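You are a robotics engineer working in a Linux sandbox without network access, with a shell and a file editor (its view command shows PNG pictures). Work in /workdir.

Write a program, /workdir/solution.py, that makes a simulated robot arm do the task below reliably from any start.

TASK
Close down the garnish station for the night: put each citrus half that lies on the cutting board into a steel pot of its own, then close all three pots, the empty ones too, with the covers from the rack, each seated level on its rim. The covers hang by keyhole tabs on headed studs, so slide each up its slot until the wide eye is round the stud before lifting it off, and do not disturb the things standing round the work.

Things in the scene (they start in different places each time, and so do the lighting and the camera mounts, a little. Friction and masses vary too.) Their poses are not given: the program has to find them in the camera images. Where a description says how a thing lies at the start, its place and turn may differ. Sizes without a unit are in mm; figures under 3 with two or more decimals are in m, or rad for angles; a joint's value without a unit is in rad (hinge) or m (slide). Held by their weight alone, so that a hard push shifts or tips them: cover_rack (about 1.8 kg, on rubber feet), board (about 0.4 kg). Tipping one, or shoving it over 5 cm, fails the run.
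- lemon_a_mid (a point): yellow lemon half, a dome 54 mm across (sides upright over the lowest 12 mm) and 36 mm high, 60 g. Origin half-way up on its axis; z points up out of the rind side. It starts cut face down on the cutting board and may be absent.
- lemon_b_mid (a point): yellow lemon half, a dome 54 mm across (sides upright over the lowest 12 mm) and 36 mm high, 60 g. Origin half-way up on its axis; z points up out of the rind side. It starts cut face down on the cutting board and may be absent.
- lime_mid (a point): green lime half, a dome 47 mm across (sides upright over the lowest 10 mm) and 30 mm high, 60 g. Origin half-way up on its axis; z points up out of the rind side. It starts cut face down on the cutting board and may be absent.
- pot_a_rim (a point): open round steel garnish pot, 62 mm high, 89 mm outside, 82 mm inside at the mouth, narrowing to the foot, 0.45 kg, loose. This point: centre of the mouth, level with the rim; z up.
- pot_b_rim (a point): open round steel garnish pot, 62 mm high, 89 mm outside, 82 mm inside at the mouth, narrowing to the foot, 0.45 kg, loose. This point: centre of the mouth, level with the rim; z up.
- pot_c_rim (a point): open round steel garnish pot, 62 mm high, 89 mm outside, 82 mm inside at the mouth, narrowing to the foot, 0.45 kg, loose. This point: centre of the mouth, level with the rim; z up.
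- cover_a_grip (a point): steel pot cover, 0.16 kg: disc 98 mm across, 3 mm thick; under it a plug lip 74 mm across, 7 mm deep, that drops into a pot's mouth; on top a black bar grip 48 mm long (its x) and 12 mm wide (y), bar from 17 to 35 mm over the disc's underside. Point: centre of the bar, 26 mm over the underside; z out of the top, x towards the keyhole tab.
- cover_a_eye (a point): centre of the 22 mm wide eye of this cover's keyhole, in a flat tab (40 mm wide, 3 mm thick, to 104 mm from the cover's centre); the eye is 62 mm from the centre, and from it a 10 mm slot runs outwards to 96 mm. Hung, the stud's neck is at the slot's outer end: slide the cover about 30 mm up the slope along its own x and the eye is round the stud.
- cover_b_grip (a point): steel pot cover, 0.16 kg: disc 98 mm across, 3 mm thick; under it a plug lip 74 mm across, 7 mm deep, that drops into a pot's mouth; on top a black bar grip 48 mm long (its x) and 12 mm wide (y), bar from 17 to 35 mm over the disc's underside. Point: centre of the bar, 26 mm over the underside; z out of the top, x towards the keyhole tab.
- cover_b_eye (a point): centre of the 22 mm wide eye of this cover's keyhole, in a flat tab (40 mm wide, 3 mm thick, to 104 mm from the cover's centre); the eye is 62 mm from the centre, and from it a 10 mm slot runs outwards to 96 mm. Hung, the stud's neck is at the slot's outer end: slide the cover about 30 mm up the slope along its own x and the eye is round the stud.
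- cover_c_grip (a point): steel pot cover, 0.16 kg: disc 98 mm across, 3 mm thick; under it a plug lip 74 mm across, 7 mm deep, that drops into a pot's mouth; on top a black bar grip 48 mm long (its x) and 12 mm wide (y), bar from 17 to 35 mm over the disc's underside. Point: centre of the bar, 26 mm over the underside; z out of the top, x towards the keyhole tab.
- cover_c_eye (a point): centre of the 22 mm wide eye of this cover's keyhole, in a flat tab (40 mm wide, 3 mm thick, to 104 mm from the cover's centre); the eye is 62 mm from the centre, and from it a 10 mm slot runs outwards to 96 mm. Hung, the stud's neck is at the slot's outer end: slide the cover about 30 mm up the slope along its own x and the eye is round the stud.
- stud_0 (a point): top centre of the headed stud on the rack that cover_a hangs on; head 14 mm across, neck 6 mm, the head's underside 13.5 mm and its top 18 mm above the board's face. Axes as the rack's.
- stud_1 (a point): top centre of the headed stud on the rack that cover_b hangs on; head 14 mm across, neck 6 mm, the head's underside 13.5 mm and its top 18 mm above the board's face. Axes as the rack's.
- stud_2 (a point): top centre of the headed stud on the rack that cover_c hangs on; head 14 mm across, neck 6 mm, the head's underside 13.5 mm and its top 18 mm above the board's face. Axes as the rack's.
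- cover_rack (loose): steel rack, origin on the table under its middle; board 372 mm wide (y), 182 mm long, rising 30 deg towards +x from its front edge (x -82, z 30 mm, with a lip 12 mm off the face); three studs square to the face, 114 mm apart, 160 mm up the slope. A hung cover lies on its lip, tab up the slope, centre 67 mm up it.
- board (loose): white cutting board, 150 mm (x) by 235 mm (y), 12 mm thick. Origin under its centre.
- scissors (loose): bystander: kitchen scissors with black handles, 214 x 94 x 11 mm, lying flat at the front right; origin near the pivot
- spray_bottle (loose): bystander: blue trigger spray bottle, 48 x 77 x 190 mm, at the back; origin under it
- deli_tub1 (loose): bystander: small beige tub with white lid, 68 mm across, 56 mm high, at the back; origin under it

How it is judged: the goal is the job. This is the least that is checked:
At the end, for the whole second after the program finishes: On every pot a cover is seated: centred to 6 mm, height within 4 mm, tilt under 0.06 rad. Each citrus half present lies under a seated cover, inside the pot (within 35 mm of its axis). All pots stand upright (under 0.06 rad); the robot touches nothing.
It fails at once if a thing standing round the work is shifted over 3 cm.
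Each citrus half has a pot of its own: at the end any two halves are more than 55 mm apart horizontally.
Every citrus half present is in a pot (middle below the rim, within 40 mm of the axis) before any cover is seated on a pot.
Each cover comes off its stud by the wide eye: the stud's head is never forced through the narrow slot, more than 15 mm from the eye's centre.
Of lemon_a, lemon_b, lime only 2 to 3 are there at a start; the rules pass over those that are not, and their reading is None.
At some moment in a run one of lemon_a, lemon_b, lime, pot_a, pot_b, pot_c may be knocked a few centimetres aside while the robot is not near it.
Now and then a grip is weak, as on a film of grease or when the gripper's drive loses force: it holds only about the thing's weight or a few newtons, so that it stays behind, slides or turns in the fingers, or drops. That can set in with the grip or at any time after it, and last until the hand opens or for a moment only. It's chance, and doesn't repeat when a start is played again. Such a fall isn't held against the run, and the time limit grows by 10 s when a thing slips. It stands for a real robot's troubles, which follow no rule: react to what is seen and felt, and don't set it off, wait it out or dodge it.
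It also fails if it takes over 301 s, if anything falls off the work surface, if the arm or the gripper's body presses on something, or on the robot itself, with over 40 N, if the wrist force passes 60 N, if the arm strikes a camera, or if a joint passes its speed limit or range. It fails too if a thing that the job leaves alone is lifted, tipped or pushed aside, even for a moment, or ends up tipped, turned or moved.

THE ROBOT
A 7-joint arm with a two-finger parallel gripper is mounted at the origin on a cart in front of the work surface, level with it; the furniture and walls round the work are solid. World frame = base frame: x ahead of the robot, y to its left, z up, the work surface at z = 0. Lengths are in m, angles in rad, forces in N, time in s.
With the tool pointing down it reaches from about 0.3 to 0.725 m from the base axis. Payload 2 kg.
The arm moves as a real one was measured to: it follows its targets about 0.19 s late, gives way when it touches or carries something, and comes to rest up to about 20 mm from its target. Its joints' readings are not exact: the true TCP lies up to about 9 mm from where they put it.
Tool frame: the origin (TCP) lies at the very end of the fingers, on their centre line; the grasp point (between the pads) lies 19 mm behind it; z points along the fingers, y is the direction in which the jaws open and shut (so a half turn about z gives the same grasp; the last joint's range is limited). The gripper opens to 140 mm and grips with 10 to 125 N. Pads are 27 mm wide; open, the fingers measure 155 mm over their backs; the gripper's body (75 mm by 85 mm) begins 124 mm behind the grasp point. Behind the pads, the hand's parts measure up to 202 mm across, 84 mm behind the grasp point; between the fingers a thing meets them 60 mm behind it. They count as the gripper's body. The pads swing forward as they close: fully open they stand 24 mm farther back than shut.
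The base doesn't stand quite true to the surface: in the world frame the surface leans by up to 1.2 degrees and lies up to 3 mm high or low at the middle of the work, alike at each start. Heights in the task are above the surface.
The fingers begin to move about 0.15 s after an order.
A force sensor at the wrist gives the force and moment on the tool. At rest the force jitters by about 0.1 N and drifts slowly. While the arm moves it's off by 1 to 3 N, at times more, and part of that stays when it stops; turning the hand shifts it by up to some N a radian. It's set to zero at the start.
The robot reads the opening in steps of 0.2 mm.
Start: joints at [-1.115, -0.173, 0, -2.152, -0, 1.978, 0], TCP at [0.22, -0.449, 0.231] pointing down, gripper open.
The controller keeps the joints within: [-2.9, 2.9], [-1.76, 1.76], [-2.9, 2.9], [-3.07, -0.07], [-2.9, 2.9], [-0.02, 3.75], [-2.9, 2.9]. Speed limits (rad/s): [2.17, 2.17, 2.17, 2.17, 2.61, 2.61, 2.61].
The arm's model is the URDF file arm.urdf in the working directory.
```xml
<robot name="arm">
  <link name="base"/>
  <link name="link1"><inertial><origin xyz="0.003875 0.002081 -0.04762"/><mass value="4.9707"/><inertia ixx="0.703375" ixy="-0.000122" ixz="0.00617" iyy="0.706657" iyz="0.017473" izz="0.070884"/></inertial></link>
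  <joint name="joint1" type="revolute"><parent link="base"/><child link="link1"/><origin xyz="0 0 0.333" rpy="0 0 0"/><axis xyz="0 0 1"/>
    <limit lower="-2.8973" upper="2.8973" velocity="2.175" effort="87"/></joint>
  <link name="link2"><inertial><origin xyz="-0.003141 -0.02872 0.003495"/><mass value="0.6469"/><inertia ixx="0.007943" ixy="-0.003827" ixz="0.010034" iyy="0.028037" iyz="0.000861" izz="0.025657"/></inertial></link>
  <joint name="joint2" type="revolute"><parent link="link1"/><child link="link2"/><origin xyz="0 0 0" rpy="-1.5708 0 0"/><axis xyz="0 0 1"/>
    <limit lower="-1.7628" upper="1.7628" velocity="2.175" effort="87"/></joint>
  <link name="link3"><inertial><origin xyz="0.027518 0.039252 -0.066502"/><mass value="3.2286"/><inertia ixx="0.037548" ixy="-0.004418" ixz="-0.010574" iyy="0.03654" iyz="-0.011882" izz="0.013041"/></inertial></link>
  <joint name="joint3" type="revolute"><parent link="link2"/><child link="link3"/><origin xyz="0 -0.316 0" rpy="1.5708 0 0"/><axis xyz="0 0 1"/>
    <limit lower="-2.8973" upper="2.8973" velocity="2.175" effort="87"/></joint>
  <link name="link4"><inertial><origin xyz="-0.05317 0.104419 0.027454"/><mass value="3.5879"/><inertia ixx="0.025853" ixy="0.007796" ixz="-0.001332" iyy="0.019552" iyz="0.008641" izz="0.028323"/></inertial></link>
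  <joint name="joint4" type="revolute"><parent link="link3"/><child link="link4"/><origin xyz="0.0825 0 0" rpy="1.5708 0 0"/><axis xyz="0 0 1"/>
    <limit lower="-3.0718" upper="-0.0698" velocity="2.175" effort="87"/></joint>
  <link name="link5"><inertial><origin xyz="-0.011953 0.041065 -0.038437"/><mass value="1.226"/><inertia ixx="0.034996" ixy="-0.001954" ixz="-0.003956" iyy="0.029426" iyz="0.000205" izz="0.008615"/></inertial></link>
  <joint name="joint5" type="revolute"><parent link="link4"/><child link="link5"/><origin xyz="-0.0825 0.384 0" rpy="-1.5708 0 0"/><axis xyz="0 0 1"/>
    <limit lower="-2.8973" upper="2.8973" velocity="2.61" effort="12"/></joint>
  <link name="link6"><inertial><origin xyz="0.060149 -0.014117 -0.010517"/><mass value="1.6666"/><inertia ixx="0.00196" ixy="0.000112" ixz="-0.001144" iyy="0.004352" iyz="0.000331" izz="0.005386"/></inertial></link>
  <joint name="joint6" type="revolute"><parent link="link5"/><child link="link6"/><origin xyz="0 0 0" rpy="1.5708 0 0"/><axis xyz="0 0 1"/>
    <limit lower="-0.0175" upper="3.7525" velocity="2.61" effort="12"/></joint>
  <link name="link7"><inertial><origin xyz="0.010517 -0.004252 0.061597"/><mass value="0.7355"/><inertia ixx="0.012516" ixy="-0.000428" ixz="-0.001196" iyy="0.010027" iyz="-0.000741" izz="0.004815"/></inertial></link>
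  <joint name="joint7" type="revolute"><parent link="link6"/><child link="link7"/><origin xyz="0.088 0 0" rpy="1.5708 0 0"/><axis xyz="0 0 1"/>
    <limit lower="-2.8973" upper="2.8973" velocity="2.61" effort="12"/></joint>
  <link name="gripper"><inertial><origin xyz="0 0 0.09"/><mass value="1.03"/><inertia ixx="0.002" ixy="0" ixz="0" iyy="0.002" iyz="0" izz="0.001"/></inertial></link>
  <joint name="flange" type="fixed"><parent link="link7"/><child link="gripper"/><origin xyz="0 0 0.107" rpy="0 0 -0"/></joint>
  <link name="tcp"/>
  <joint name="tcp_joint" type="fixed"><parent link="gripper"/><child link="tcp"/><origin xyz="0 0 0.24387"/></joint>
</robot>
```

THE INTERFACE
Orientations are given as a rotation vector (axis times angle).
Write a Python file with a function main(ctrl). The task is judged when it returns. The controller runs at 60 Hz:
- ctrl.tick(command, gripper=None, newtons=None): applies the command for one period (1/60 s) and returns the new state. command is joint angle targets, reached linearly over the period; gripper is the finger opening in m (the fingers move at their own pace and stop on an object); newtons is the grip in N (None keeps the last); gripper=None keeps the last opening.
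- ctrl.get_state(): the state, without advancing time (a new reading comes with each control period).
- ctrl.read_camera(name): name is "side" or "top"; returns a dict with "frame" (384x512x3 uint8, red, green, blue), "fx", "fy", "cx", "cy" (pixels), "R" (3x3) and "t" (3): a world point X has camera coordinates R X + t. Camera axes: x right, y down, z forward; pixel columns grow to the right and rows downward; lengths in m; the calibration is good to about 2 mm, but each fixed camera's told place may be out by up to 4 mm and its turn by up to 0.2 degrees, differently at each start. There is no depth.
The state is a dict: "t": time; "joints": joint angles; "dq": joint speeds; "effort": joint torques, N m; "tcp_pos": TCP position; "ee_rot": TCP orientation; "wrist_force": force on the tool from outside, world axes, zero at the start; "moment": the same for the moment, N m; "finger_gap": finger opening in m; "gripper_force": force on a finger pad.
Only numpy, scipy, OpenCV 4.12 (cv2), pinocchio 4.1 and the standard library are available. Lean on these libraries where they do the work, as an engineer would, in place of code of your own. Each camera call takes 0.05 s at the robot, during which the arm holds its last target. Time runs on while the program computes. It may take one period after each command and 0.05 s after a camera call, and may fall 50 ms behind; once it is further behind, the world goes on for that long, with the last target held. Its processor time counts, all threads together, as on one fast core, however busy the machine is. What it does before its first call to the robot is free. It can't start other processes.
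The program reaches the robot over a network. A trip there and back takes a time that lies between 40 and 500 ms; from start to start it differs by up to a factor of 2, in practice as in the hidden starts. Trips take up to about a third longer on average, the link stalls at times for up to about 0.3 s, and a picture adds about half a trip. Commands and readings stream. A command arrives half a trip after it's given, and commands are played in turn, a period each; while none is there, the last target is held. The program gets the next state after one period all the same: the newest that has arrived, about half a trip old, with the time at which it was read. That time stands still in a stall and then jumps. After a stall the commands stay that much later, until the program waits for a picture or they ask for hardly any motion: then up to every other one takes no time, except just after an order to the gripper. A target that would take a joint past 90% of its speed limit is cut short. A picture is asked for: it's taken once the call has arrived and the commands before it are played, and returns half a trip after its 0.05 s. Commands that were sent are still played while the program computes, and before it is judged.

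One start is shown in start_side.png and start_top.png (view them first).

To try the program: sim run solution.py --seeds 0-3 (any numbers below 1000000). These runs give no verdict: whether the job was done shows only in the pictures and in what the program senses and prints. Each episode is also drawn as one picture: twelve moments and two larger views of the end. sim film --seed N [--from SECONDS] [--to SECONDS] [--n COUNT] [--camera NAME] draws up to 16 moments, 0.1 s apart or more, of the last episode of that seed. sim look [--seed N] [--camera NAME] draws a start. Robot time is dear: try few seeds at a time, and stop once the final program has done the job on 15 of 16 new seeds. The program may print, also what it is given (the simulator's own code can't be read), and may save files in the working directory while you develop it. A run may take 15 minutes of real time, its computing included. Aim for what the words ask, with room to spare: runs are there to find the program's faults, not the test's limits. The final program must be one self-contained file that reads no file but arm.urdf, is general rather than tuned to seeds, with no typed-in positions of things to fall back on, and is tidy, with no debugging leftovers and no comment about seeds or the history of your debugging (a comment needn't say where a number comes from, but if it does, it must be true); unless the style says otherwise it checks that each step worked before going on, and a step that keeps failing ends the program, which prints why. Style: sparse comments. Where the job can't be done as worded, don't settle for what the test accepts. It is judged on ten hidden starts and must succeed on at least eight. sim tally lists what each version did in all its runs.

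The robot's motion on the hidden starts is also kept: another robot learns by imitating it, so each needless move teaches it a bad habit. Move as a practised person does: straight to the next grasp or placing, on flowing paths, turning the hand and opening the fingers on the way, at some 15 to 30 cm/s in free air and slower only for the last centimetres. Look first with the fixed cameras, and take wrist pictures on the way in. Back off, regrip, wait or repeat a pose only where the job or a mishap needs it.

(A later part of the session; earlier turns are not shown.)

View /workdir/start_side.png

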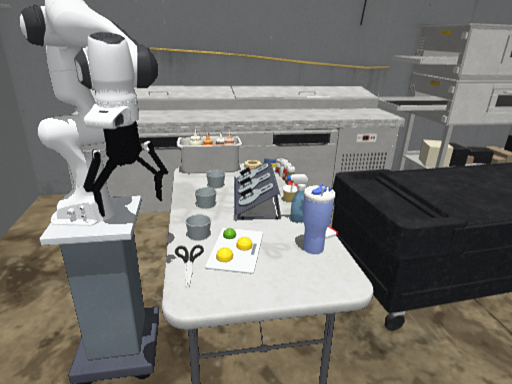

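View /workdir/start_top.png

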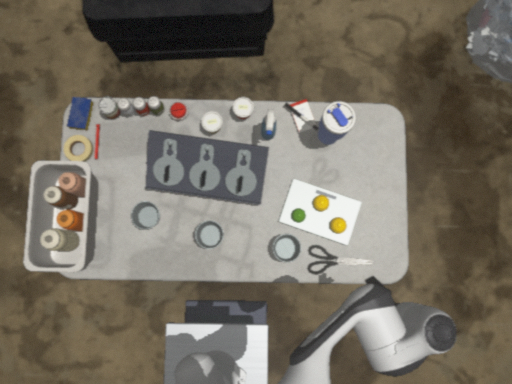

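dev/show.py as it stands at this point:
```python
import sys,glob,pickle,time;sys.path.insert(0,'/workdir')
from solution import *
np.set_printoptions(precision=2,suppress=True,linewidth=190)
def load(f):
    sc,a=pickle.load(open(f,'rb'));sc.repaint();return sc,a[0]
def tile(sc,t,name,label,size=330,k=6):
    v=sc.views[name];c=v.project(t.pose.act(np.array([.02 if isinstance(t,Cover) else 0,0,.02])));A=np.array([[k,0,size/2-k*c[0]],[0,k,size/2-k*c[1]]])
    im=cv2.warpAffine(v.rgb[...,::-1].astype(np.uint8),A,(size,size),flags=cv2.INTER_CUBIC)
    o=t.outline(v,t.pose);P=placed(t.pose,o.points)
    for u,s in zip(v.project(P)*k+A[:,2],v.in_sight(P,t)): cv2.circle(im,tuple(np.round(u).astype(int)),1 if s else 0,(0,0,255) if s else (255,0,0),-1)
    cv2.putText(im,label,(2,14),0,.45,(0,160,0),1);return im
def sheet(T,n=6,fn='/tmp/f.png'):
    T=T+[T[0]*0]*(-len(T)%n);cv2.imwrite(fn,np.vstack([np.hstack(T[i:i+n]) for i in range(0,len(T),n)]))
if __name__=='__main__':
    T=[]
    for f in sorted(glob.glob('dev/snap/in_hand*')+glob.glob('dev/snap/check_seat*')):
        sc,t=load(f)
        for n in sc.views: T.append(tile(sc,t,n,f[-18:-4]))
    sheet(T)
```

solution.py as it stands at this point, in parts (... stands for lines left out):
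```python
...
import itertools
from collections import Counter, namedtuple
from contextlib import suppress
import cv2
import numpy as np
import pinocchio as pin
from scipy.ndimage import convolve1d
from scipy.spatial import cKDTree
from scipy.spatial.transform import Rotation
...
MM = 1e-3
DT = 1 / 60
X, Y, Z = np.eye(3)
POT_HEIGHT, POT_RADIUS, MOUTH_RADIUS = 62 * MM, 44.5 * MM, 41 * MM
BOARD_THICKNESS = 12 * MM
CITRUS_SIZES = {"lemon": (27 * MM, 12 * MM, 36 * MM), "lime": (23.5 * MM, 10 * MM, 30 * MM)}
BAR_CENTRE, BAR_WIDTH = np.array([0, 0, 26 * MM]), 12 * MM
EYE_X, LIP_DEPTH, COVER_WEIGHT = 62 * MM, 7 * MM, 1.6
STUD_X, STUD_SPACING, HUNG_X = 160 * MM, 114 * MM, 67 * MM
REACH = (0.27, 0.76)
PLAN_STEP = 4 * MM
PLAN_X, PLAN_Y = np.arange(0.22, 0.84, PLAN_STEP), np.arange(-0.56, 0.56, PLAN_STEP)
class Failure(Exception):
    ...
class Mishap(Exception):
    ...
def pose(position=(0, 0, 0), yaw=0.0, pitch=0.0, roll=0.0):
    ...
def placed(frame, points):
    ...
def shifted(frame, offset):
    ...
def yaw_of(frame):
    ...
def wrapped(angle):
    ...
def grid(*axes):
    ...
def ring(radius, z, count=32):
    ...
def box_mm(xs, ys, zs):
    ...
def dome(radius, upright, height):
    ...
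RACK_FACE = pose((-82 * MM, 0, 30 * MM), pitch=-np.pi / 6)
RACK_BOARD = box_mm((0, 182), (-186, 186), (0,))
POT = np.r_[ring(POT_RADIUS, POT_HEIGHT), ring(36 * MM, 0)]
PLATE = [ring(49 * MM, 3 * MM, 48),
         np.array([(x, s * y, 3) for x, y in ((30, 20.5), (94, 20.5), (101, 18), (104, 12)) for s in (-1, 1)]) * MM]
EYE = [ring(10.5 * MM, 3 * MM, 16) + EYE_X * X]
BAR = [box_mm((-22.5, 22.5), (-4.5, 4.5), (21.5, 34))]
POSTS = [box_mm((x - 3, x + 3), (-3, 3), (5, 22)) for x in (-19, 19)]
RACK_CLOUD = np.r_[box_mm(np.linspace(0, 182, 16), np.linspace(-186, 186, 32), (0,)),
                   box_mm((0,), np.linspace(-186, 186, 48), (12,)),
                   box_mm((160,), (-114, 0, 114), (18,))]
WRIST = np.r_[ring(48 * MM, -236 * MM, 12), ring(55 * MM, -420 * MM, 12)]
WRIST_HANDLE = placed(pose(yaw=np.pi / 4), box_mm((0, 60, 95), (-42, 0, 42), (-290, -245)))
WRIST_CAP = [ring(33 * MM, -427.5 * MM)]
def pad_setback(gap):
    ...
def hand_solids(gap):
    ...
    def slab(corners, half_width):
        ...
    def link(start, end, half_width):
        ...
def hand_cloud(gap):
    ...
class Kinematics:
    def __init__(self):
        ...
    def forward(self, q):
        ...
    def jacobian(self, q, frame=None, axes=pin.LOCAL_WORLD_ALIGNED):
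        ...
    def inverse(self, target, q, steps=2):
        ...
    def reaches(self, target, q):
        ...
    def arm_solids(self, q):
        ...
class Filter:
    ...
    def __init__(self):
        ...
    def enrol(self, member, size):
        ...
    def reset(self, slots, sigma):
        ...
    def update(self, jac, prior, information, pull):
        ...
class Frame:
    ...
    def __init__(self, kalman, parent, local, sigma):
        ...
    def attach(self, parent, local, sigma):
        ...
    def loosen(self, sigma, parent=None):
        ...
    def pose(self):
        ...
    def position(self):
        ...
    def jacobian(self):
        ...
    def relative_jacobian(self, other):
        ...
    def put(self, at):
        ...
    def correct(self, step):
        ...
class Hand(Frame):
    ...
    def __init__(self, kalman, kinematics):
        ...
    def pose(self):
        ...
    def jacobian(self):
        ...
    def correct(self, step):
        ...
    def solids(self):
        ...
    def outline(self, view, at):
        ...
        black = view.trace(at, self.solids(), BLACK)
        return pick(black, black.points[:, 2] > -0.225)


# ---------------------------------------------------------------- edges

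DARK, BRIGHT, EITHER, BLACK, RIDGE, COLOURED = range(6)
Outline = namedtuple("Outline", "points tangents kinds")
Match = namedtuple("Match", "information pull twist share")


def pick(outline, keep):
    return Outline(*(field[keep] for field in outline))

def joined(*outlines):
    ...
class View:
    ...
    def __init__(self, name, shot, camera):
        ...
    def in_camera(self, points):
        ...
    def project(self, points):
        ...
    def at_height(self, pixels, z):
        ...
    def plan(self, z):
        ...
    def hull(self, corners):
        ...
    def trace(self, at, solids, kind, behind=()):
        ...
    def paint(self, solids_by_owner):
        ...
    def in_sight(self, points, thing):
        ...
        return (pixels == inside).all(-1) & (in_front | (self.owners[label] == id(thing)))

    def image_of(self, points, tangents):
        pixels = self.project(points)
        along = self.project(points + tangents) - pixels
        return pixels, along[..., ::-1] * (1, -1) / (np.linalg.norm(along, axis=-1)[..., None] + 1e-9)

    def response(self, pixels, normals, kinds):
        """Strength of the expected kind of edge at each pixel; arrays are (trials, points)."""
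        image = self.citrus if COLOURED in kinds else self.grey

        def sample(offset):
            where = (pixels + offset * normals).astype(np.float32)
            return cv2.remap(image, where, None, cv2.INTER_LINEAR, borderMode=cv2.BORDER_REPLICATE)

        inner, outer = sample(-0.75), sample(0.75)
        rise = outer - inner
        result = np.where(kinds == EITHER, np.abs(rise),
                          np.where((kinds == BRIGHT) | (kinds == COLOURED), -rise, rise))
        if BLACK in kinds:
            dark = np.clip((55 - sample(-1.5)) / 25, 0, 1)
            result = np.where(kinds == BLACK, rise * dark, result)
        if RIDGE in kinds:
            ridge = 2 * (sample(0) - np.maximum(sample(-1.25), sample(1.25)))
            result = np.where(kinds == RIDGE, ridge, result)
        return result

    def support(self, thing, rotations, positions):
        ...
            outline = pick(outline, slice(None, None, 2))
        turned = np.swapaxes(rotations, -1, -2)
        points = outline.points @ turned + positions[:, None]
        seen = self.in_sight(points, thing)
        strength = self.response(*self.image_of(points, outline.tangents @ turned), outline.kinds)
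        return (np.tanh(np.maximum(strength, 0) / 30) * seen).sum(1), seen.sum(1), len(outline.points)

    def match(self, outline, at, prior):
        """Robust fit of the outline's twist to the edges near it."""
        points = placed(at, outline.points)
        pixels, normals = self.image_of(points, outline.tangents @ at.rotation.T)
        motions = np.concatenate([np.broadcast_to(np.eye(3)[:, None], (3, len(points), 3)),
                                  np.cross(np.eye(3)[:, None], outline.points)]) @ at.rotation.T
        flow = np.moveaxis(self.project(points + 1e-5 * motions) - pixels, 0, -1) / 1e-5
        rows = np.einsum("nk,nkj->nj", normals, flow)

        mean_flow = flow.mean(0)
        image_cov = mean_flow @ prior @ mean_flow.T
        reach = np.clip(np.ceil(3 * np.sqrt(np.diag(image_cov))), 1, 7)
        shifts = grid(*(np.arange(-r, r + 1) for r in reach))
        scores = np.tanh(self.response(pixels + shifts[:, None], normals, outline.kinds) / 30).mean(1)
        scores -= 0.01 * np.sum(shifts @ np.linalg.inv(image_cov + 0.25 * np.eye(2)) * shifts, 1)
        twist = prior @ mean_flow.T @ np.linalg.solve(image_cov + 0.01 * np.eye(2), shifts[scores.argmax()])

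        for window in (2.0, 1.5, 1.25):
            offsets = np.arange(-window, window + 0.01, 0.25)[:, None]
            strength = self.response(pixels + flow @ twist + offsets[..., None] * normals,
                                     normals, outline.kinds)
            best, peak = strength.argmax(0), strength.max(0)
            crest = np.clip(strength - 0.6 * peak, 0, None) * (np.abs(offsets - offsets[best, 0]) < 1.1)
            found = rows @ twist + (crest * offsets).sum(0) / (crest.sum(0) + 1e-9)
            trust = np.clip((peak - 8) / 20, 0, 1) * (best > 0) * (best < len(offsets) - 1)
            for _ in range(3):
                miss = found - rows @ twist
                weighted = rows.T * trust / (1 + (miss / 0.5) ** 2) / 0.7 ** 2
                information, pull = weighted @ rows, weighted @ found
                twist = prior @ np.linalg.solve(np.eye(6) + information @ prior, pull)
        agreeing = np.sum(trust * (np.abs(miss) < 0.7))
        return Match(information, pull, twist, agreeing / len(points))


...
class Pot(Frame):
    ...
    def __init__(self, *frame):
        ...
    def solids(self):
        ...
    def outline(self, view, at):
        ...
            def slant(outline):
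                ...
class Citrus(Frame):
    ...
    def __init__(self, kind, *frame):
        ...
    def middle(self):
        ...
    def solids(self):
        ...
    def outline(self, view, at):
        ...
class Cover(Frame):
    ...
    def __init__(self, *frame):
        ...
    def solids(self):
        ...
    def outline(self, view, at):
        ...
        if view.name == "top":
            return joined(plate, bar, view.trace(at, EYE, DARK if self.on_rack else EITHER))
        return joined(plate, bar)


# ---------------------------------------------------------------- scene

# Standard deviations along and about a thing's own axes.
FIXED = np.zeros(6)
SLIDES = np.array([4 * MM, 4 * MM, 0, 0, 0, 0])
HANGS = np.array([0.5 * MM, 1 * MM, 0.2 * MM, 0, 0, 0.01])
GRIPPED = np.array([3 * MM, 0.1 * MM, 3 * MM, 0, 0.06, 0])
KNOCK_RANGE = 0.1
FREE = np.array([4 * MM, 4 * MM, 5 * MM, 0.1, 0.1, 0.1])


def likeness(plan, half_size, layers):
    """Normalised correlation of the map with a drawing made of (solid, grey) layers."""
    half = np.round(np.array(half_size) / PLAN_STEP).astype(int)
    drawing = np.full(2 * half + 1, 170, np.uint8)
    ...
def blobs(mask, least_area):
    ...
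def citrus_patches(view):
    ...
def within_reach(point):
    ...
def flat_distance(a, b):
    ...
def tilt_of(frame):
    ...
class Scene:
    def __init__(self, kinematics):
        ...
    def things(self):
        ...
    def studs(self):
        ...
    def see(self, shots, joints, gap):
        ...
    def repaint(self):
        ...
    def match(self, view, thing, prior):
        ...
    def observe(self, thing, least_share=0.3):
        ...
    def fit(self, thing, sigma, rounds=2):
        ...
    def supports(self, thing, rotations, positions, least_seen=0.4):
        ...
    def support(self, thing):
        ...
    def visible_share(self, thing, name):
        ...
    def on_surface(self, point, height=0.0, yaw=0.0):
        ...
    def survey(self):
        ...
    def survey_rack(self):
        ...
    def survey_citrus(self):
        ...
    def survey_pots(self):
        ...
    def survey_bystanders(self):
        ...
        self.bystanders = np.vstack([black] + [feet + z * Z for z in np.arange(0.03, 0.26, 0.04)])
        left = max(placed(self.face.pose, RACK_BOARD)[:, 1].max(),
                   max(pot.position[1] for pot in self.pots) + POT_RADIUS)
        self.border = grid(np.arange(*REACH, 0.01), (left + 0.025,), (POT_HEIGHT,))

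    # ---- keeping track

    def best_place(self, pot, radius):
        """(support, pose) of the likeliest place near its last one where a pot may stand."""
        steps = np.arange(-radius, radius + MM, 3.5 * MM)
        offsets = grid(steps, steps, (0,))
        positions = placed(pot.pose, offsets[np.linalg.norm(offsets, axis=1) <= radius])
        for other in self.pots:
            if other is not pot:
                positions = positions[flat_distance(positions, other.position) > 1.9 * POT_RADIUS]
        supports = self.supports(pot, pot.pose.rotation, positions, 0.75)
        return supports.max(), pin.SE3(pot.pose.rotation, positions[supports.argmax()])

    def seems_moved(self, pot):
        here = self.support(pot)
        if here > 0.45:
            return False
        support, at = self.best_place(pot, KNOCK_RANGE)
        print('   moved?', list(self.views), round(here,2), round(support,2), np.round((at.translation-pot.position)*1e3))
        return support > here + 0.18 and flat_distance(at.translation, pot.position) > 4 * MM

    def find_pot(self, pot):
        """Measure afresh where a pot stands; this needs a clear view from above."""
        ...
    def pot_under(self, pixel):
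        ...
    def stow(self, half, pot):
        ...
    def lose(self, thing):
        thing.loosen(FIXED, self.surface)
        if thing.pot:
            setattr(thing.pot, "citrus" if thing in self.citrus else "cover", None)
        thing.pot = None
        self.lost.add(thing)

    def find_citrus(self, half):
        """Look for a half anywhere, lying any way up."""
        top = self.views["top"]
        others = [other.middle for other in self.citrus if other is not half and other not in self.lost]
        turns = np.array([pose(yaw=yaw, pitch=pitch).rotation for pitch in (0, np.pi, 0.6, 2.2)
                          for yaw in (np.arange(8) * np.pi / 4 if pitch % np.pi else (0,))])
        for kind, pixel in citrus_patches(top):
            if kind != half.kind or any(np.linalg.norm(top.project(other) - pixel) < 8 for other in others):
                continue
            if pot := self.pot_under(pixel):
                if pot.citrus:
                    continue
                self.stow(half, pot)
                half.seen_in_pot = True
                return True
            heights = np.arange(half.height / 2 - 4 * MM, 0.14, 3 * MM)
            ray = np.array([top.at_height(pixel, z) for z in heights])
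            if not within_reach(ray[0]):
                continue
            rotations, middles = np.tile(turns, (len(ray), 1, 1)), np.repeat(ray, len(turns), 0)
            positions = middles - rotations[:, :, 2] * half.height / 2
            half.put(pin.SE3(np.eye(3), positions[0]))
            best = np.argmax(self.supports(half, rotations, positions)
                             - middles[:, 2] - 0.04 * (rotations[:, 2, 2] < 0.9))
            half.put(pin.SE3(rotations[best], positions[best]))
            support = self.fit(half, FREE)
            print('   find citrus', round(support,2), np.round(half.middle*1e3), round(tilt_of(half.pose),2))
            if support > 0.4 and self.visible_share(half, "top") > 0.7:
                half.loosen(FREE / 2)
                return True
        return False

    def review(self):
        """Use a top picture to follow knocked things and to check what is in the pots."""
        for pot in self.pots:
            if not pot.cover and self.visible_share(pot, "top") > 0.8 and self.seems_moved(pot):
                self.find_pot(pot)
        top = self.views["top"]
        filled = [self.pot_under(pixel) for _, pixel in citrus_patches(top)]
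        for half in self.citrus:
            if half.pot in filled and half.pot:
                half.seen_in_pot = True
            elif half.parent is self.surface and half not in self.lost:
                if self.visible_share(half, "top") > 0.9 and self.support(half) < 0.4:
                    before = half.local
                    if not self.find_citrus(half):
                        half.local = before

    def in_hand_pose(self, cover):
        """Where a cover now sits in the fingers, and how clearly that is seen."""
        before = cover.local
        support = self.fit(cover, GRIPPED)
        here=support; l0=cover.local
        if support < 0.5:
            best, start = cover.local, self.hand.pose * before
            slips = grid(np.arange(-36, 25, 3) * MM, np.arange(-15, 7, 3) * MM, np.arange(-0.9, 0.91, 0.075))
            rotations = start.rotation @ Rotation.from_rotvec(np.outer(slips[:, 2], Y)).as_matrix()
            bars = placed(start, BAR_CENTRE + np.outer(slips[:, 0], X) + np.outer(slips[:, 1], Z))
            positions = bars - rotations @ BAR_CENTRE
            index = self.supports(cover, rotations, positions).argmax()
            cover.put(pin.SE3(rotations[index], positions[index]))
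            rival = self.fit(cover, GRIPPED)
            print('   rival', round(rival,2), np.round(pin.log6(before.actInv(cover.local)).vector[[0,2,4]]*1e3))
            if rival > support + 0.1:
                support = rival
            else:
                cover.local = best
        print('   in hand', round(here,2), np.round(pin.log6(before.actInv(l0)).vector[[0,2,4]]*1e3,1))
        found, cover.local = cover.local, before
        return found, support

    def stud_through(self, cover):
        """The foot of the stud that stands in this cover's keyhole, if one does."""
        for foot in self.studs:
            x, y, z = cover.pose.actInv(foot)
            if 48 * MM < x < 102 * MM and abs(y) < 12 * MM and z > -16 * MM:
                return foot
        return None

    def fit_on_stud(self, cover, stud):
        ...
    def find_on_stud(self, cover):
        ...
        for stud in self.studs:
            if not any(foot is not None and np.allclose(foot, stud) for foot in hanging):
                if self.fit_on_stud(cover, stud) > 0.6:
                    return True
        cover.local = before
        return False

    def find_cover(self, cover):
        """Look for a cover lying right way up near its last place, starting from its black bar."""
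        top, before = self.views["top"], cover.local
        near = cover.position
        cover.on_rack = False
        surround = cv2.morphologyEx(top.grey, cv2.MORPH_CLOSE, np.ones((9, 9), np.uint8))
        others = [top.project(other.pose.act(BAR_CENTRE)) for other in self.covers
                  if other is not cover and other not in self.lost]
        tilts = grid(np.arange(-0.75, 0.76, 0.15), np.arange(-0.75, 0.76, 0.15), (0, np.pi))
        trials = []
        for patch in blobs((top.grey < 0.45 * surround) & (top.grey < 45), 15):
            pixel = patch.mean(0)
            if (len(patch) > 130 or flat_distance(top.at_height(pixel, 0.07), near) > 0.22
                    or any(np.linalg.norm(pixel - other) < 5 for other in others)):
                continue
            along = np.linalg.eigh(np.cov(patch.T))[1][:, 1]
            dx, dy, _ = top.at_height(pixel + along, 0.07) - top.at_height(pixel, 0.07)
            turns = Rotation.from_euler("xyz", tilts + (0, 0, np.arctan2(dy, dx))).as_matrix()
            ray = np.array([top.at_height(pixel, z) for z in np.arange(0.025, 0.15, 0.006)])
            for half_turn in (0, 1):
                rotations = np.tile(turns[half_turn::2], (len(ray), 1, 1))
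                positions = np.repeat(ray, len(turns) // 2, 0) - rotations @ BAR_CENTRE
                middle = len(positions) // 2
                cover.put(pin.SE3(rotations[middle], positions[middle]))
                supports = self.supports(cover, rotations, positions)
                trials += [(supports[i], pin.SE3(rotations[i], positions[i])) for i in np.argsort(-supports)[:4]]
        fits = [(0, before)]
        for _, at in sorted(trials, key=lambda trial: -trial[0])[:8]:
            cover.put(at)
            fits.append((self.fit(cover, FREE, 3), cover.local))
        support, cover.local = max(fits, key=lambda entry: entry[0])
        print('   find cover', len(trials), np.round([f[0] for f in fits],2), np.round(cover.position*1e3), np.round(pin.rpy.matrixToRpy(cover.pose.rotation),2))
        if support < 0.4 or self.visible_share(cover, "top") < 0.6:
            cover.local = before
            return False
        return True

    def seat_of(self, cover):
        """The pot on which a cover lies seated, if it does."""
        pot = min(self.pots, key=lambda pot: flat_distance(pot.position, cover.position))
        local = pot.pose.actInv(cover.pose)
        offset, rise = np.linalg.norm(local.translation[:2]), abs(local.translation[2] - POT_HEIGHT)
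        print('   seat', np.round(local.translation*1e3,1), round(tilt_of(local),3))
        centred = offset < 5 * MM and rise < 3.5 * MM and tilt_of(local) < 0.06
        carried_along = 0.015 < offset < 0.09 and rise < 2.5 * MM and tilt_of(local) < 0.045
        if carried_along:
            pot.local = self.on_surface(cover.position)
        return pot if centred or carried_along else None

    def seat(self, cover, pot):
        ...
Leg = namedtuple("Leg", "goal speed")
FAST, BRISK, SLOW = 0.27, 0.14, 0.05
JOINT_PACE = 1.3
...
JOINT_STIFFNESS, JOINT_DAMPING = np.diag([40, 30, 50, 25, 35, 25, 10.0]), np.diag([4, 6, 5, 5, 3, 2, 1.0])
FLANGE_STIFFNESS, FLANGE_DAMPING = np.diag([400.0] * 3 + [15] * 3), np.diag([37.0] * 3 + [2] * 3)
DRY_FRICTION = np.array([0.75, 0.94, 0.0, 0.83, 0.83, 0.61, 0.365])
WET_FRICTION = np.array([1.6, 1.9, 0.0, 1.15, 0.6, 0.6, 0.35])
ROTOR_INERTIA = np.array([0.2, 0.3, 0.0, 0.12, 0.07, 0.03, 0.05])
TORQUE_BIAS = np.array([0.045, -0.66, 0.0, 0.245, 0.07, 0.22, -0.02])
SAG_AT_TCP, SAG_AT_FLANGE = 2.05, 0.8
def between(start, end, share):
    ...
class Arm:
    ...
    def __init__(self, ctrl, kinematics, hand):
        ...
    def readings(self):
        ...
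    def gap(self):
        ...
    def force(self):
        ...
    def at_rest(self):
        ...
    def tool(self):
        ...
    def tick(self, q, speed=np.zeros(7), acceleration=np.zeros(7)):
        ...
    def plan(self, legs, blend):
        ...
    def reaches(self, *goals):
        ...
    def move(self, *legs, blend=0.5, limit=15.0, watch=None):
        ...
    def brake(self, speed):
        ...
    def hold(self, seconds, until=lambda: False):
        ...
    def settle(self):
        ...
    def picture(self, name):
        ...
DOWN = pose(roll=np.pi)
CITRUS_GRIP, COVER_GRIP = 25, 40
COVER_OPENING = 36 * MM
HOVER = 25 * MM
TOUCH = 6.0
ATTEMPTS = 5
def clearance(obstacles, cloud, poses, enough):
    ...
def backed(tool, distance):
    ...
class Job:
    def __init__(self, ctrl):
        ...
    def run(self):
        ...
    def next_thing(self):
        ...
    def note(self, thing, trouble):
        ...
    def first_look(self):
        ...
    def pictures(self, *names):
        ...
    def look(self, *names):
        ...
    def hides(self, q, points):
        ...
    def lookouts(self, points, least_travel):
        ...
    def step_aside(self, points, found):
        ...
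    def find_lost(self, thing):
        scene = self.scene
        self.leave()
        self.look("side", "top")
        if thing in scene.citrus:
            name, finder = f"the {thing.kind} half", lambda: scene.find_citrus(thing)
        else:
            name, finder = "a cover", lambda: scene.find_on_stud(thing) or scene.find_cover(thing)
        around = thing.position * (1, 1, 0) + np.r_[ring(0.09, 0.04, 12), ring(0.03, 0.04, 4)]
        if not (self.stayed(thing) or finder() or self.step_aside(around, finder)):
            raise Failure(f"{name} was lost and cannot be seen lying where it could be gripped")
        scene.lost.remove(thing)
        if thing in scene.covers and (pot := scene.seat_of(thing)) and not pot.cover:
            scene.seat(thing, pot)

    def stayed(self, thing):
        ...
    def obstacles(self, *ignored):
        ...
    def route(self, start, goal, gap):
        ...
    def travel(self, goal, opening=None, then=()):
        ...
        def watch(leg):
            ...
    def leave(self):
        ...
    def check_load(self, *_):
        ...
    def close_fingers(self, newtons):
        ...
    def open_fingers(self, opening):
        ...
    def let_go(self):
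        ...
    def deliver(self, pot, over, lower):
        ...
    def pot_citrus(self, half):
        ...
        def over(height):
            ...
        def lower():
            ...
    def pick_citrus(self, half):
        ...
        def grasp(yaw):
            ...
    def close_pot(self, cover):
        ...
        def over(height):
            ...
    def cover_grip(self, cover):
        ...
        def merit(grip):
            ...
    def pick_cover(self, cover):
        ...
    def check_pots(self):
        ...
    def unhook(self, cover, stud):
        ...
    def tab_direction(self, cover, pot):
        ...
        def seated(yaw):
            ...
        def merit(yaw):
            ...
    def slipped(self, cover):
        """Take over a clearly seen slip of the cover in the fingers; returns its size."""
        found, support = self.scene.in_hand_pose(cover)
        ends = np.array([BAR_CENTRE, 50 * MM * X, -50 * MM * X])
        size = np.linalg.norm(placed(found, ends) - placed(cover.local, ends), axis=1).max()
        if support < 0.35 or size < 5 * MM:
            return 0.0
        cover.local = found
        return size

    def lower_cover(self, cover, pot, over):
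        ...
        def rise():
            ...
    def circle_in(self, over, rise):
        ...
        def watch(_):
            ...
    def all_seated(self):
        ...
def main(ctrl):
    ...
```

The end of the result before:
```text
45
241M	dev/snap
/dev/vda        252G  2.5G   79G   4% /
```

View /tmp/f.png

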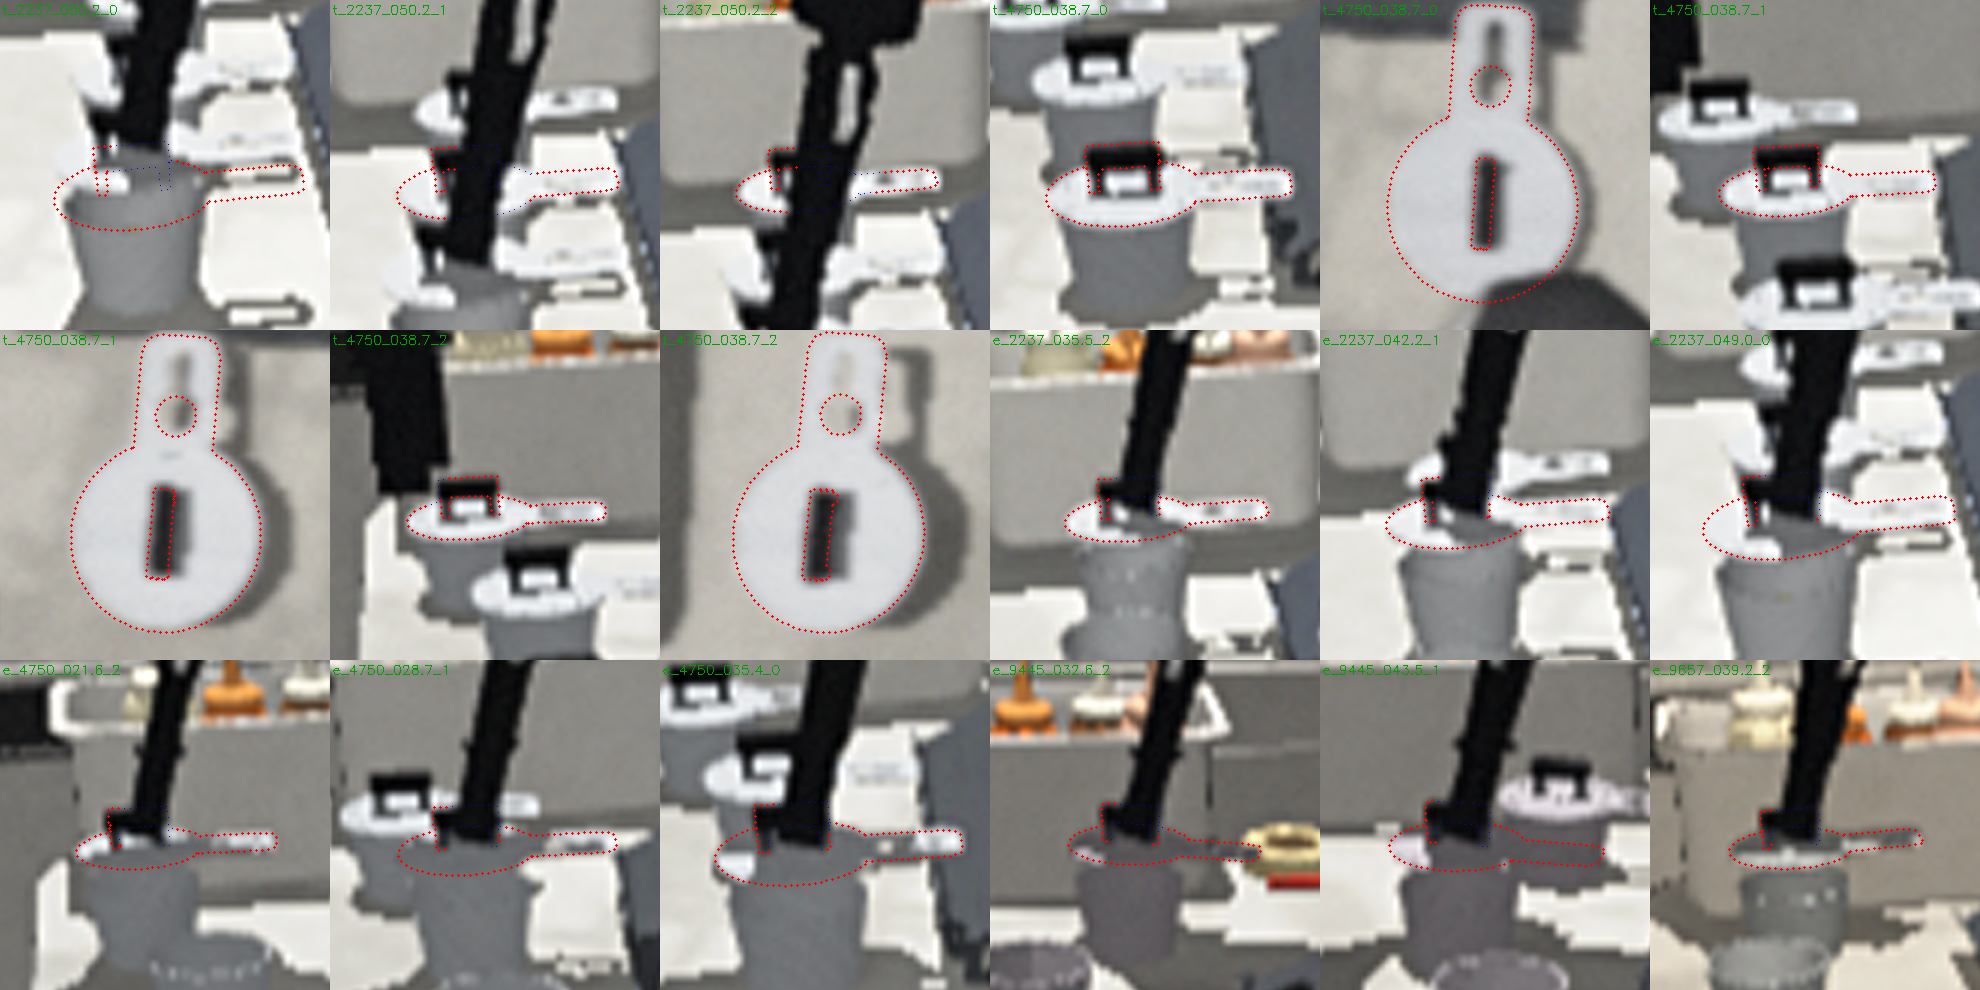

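```bash
cd /workdir; python3 - <<'E'
exec(open('/workdir/dev/ed.py').read())
cut("    def response(self","    def match(self, outline",'''    def sample(self, pixels, kinds):
        image = self.citrus if COLOURED in kinds else self.grey
        return cv2.remap(image, pixels.astype(np.float32), None, cv2.INTER_LINEAR, borderMode=cv2.BORDER_REPLICATE)

    def response(self, pixels, normals, kinds):
        """Strength of the expected kind of edge at each pixel; arrays are (trials, points)."""
        def at(offset):
            return self.sample(pixels + offset * normals, kinds)

        rise = at(0.75) - at(-0.75)
        result = np.where(kinds == EITHER, np.abs(rise),
                          np.where((kinds == BRIGHT) | (kinds == COLOURED), -rise, rise))
        if BLACK in kinds:
            blackness = np.clip((BLACK_LEVELS[self.name] - at(-1.25)) / 25, 0, 1)
            result = np.where(kinds == BLACK, rise * blackness, result)
        if RIDGE in kinds:
            result = np.where(kinds == RIDGE, 2 * (at(0) - np.maximum(at(-1.25), at(1.25))), result)
        return result

    def support(self, thing, rotations, positions):
        """Edge evidence for a thing at many trial poses: its sum, the points seen and in all."""
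        outline = thing.outline(self, thing.pose)
        if len(positions) > 300:
            outline = pick(outline, slice(None, None, 2))
        turned = np.swapaxes(rotations, -1, -2)
        points = outline.points @ turned + positions[:, None]
        pixels, normals = self.image_of(points, outline.tangents @ turned)
        along = 0.75 * normals[..., ::-1] * (1, -1)
        askew = np.abs(self.sample(pixels + along, outline.kinds) - self.sample(pixels - along, outline.kinds))
        strength = np.maximum(self.response(pixels, normals, outline.kinds) - askew, 0)
        weights = np.where(outline.kinds == BLACK, 2.5, 1)
        seen = self.in_sight(points, thing) * weights
        return (np.tanh(strength / 20) * seen).sum(1), seen.sum(1), weights.sum()

''')
rep("Outline = namedtuple",'BLACK_LEVELS = {"side": 55, "top": 90}\nOutline = namedtuple')
rep("KNOCK_RANGE = 0.1\n","")
rep("FIXED = np.zeros(6)","FIXED = np.zeros(6)")
rep("# Standard deviations along","KNOCK_RANGE = 0.15\n\n# Standard deviations along")
cut("    def best_place(","    def seems_moved(",'''    def best_place(self, pot, radius):
        """(support, pose) of the likeliest place near its last one where a pot may stand."""
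        rotation, centre = pot.pose.rotation, pot.position
        others = [other.position for other in self.pots if other is not pot]
        for reach, step in ((radius, 5 * MM), (4.5 * MM, 1.5 * MM)):
            steps = np.arange(-(reach // step), reach // step + 1) * step
            offsets = grid(steps, steps, (0,))
            positions = centre + offsets[np.linalg.norm(offsets, axis=1) <= reach] @ rotation.T
            free = np.ones(len(positions), bool)
            for other in others:
                free &= flat_distance(positions, other) > 1.9 * POT_RADIUS
            supports = self.supports(pot, rotation, positions, 0.75) * free
            centre = positions[supports.argmax()]
        return supports.max(), pin.SE3(rotation, centre)

''')
cut("    def in_hand_pose(","    def stud_through(",'''    def in_hand_pose(self, cover):
        """Where a cover may have sagged to in the fingers, and by how much that fits better."""
        before, start = cover.local, cover.pose

        def support():
            return self.supports(cover, cover.pose.rotation, cover.position[None], 0.8)[0]

        slips = grid(np.arange(-21, 13, 3) * MM, np.arange(-15, 1, 3) * MM, np.arange(-0.14, 0.95, 0.07))
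        rotations = start.rotation @ Rotation.from_rotvec(np.outer(slips[:, 2], Y)).as_matrix()
        bars = placed(start, BAR_CENTRE + np.outer(slips[:, 0], X) + np.outer(slips[:, 1], Z))
        positions = bars - rotations @ BAR_CENTRE
        here = support()
        if here > 0.5:
            return before, 0.0
        best = self.supports(cover, rotations, positions, 0.8).argmax()
        cover.put(pin.SE3(rotations[best], positions[best]))
        self.fit(cover, GRIPPED)
        found, gain, cover.local = cover.local, support() - here, before
        print('   in hand', round(here,2), round(gain,2), np.round(pin.log6(before.actInv(found)).vector[[0,2,4]]*1e3,1))
        return found, gain

''')
cut("    def find_cover(","    def seat_of(",'''    def bar_sightings(self, cover):
        """(pixel, yaw) of the dark straight streaks near the cover that are no other cover's bar."""
        top = self.views["top"]
        surround = cv2.morphologyEx(top.grey, cv2.MORPH_CLOSE, np.ones((7, 7), np.uint8))
        open_view = top.owners[top.nearest] != id(self.hand)
        known = [top.project(other.pose.act(BAR_CENTRE)) for other in self.covers
                 if other is not cover and other not in self.lost]
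        for ratio in (0.35, 0.55):
            for patch in blobs((top.grey < ratio * surround) & (top.grey < BLACK_LEVELS["top"]) & open_view, 15):
                pixel = patch.mean(0)
                (width, length), axes = np.linalg.eigh(np.cov(patch.T))
                centre = top.at_height(pixel, 0.07)
                if (width < 3.5 and 7 < length < 36 and flat_distance(centre, cover.position) < 0.25
                        and all(np.linalg.norm(pixel - other) > 4 for other in known)):
                    known.append(pixel)
                    dx, dy, _ = top.at_height(pixel + axes[:, 1], 0.07) - centre
                    yield pixel, np.arctan2(dy, dx)

    def find_cover(self, cover):
        """Look for a cover lying right way up near its last place, starting from its black bar."""
        top, before = self.views["top"], cover.local
        cover.on_rack = False
        leans = np.arange(-0.72, 0.73, 0.18)
        trials = []
        for pixel, yaw in list(self.bar_sightings(cover)):
            ray = np.array([top.at_height(pixel, z) for z in np.arange(0.024, 0.15, 0.006)])
            for heading in (yaw, yaw + np.pi):
                turns = Rotation.from_euler("xyz", grid(leans, leans, (heading,))).as_matrix()
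                rotations = np.tile(turns, (len(ray), 1, 1))
                positions = np.repeat(ray, len(turns), 0) - rotations @ BAR_CENTRE
                above_table = positions[:, 2] + (rotations[:, 2] @ cover.cloud.T).min(1) > -0.012
                rotations, positions = rotations[above_table], positions[above_table]
                cover.put(pose(ray[len(ray) // 2], heading))
                supports = self.supports(cover, rotations, positions, 0.7)
                trials += [(supports[i], pin.SE3(rotations[i], positions[i])) for i in np.argsort(-supports)[:4]]
        fits = [(0, before)]
        for _, at in sorted(trials, key=lambda trial: -trial[0])[:6]:
            cover.put(at)
            fits.append((self.fit(cover, FREE, 3), cover.local))
        support, cover.local = max(fits, key=lambda entry: entry[0])
        print('   find cover', len(trials), np.round([f[0] for f in fits],2), np.round(cover.position*1e3), np.round(pin.rpy.matrixToRpy(cover.pose.rotation),2), round(self.visible_share(cover, "top"),2))
        if support < 0.4 or self.visible_share(cover, "top") < 0.7:
            cover.local = before
            return False
        return True

    def check_seat(self, cover):
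        """Whether a cover that was set down is seen seated on its pot."""
        pot, cover.on_rack = cover.pot, False
        cover.loosen(FIXED, self.surface)
        support = self.fit(cover, RESTS, 3)
        print('   final', round(support,2))
        return (support > 0.4 or self.find_cover(cover)) and self.seat_of(cover) is pot

''')
rep("FREE = np","RESTS = np.array([4 * MM, 4 * MM, 2 * MM, 0.01, 0.01, 0.05])\nFREE = np")
save()
E
cat > dev/ev.py <<'E'
from show import *
for f in sorted(glob.glob('dev/snap/%s*'%sys.argv[1])):
    sc,t=load(f);k=f.split('/')[-1];t0=time.process_time();print(k,end=' ')
    name=k[:-17]
    if name=='in_hand_pose' and len(sys.argv)>2:
        true=t.local
        for dx,dz,p in ((0,0,.4),(-.01,-.005,.0),(-.003,-.003,.7)):
            slip=pose(BAR_CENTRE+[dx,0,dz],pitch=p)*pose(-BAR_CENTRE);t.local=true*slip.inverse();sc.repaint()
            fo,g=sc.in_hand_pose(t);print('      err',pin.log6(true.actInv(fo)).vector[[0,2,4]]*1e3)
        continue
    r=getattr(sc,name)(t);print('      ->',r if name!='in_hand_pose' else '',round(time.process_time()-t0,2))
    if name in('find_cover','find_citrus') and r:
        T=globals().setdefault('T',[]);T+=[tile(sc,t,n,k[-16:-4]) for n in sc.views]
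if 'T' in globals(): sheet(T)
E
for k in seems in_hand find_pot check_seat find_cover; do python3 dev/ev.py $k | paste -sd' ' | sed 's/ \(seems_\|in_hand_\|find_[pc]\|check_\)/\n\1/g' | sed 's/  */ /g'; done;  python3 dev/ev.py in_hand x
```

```text
seems_moved_2237_007.2_1.pkl moved? ['side'] 0.34 0.31 [-0. -2. -0.] -> False 0.09
seems_moved_2237_016.3_2.pkl moved? ['side'] 0.44 0.42 [-2. -3. -0.] -> False 0.03
seems_moved_2237_028.6_0.pkl moved? ['side'] 0.44 0.38 [-0. -5. -0.] -> False 0.03
seems_moved_2237_035.5_1.pkl moved? ['side'] 0.23 0.24 [-93. 73. 1.] -> False 0.02
seems_moved_2237_042.2_2.pkl moved? ['side'] 0.35 0.31 [ 90. 103. 1.] -> False 0.03
seems_moved_2237_049.0_0.pkl moved? ['side'] 0.39 0.32 [-0. -3. -0.] -> False 0.03
seems_moved_4750_006.9_1.pkl moved? ['side'] 0.43 0.39 [ 0. -5. -0.] -> False 0.03
seems_moved_4750_014.6_0.pkl moved? ['side'] 0.34 0.31 [-0. 18. 0.] -> False 0.03
seems_moved_4750_021.6_2.pkl moved? ['side'] 0.15 0.21 [ 78. -55. -1.] -> False 0.02
seems_moved_4750_028.7_1.pkl moved? ['side'] 0.33 0.28 [ 0. -6. -0.] -> False 0.03
seems_moved_4750_035.4_0.pkl moved? ['side'] 0.35 0.28 [ 1. 18. 0.] -> False 0.03
seems_moved_9445_007.5_2.pkl moved? ['side'] 0.23 0.49 [ -91. -122. -0.] -> True 0.02
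seems_moved_9445_017.0_1.pkl moved? ['side'] 0.32 0.34 [-71. -75. -0.] -> False 0.03
seems_moved_9445_025.6_0.pkl moved? ['side'] 0.24 0.21 [-0. 9. 0.] -> False 0.03
seems_moved_9445_032.6_2.pkl moved? ['side'] 0.21 0.36 [138. 64. -0.] -> False 0.02
seems_moved_9445_040.0_1.pkl moved? ['side'] 0.02 0.28 [116. 42. -0.] -> True 0.02
seems_moved_9657_007.4_2.pkl moved? ['side'] 0.43 0.42 [-1. -0. 0.] -> False 0.02
seems_moved_9657_016.3_1.pkl moved? ['side'] 0.43 0.38 [0. 0. 0.] -> False 0.03
seems_moved_9657_023.8_0.pkl moved? ['side'] 0.44 0.38 [-1. -2. -0.] -> False 0.03
seems_moved_9657_039.2_2.pkl moved? ['side'] 0.23 0.17 [ 67. -127. -1.] -> False 0.02
seems_moved_9657_046.1_1.pkl moved? ['side'] 0.02 0.27 [ 25. -33. -0.] -> True 0.03
in_hand_pose_2237_035.5_2.pkl -> 0.01
in_hand_pose_2237_042.2_1.pkl in hand 0.46 0.0 [ 0.4 0.4 -30.5] -> 0.09
in_hand_pose_2237_049.0_0.pkl in hand 0.4 0.0 [ 0.1 0.3 -11.2] -> 0.04
in_hand_pose_4750_021.6_2.pkl in hand 0.36 0.05 [ -2.1 -0.6 -26.6] -> 0.02
in_hand_pose_4750_028.7_1.pkl in hand 0.41 0.01 [ 0.8 -1.4 -17.7] -> 0.02
in_hand_pose_4750_035.4_0.pkl -> 0.0
in_hand_pose_9445_032.6_2.pkl in hand 0.4 -0.0 [ 0.1 -0.9 -1.1] -> 0.02
in_hand_pose_9445_043.5_1.pkl in hand 0.24 0.17 [ 3.6 3.2 -216.1] -> 0.02
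in_hand_pose_9657_039.2_2.pkl in hand 0.48 0.01 [ 0.5 0.9 -21.6] -> 0.02
find_pot_9445_041.9_1.pkl find pot 0.4 1.0 [-0. 0. 0.] -> True 0.21
find_pot_9445_049.8_1.pkl find pot 0.41 0.74 [-9. 2. 0.] -> True 0.07
find_pot_9657_047.7_1.pkl find pot 0.49 0.74 [-61. 92. 0.] -> True 0.07
find_pot_9657_049.5_1.pkl find pot 0.31 0.32 [-62. 92. -0.] -> False 0.06
find_pot_9657_052.2_1.pkl find pot 0.55 1.0 [-60. 90. -0.] -> True 0.07
check_seat_2237_050.2_0.pkl final 0.37
find_cover_9445_048.1_1.pkl find cover 32 [0. 0.43 0.5 0.44 0.42 0.47 0.54] [ 341. -173. 43.] [0.08 0.48 1.69] 0.73 -> True 0.93
find_cover_9445_049.8_1.pkl find cover 24 [0. 0.67 0.7 0.67 0.7 0.47 0.5 ] [418. 23. 3.] [ 0.17 0.08 -0.49] 0.83 -> True 0.64
find_cover_9445_052.9_1.pkl find cover 16 [0. 0.67 0.67 0.67 0.67 0.5 0.46] [419. 22. 2.] [ 0.15 0.05 -0.49] 0.82 -> True 0.46
find_cover_9445_055.6_1.pkl find cover 24 [0. 0.67 0.68 0.68 0.67 0.5 0.51] [419. 23. 1.] [ 0.14 0.04 -0.5 ] 0.82 -> True 0.61
in_hand_pose_2237_035.5_2.pkl    in hand 0.17 0.38 [-10.6  -0.5 387.4]
      err [ -0.06  -0.57 -12.59]
   in hand 0.19 0.35 [-10.1  -5.5 -12.3]
      err [ -0.04  -0.51 -12.29]
   in hand 0.09 0.46 [-20.3  -4.4 688.6]
      err [ -0.06  -0.64 -11.41]
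in_hand_pose_2237_042.2_1.pkl    in hand 0.31 0.16 [ -9.9   0.5 369.4]
      err [  0.38   0.4  -30.65]
   in hand 0.22 0.26 [ -9.8  -4.3 -28.6]
      err [  0.31   0.55 -28.57]
   in hand 0.12 0.35 [-19.5  -3.4 669.5]
      err [  0.42   0.39 -30.52]
in_hand_pose_2237_049.0_0.pkl    in hand 0.19 0.21 [-10.1   0.3 388.5]
      err [  0.23   0.29 -11.49]
   in hand 0.12 0.28 [ -9.8  -4.7 -11.4]
      err [  0.23   0.29 -11.4 ]
   in hand 0.19 0.22 [-19.8  -3.6 688.8]
      err [  0.12   0.3  -11.16]
in_hand_pose_4750_021.6_2.pkl    in hand 0.13 0.28 [-12.7  -0.2 371. ]
      err [ -2.21  -0.84 -29.03]
   in hand 0.18 0.24 [-12.1  -5.5 -26.8]
      err [ -1.98  -0.66 -26.76]
   in hand 0.06 0.36 [-22.2  -3.5 673.4]
      err [ -2.05  -0.6  -26.63]
in_hand_pose_4750_028.7_1.pkl    in hand 0.15 0.26 [ -9.6  -2.4 369.1]
      err [  1.27  -2.3  -30.88]
   in hand 0.23 0.19 [ -9.3  -6.5 -18.8]
      err [  0.71  -1.6  -18.76]
   in hand 0.11 0.31 [-19.8  -5.7 678.1]
      err [  0.91  -1.71 -21.94]
in_hand_pose_4750_035.4_0.pkl    in hand 0.14 0.35 [-10.9   1.1 389.4]
      err [ -0.73   0.96 -10.59]
   in hand 0.15 0.34 [-10.8  -4.  -10.3]
      err [ -0.73   1.   -10.27]
   in hand 0.1 0.39 [-20.4  -2.6 689.8]
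      err [ -0.73   1.   -10.2 ]
in_hand_pose_9445_032.6_2.pkl    in hand 0.12 0.28 [-10.6  -0.8 400.1]
      err [-0.02 -0.78  0.09]
   in hand 0.1 0.31 [-9.9 -5.9 -2.2]
      err [ 0.1  -0.95 -2.15]
   in hand 0.05 0.35 [-20.4  -4.7 699.7]
      err [-0.04 -0.81 -0.27]
in_hand_pose_9445_043.5_1.pkl    in hand 0.29 0.12 [ -6.    3.6 184.2]
      err [   3.69    3.29 -215.83]
   in hand 0.05 0.37 [  -6.8   -0.6 -215.5]
      err [   3.71    3.29 -215.45]
   in hand 0.11 0.3 [-15.5   0.1 483.7]
      err [   3.65    3.24 -216.27]
in_hand_pose_9657_039.2_2.pkl    in hand 0.18 0.31 [ -9.7   0.9 377.8]
      err [  0.49   0.92 -22.21]
   in hand 0.2 0.29 [ -9.7  -4.  -22.3]
      err [  0.39   0.91 -22.29]
   in hand 0.1 0.39 [-19.3  -2.9 678.8]
      err [  0.42   0.96 -21.15]
Traceback (most recent call last):
  File "/workdir/dev/ev.py", line 11, in <module>
    r=getattr(sc,name)(t);print('      ->',r if name!='in_hand_pose' else '',round(time.process_time()-t0,2))
  File "/workdir/solution.py", line 940, in check_seat
    return (support > 0.4 or self.find_cover(cover)) and self.seat_of(cover) is pot
                             ~~~~~~~~~~~~~~~^^^^^^^
  File "/workdir/solution.py", line 908, in find_cover
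    top, before = self.views["top"], cover.local
                  ~~~~~~~~~~^^^^^^^
KeyError: 'top'
```

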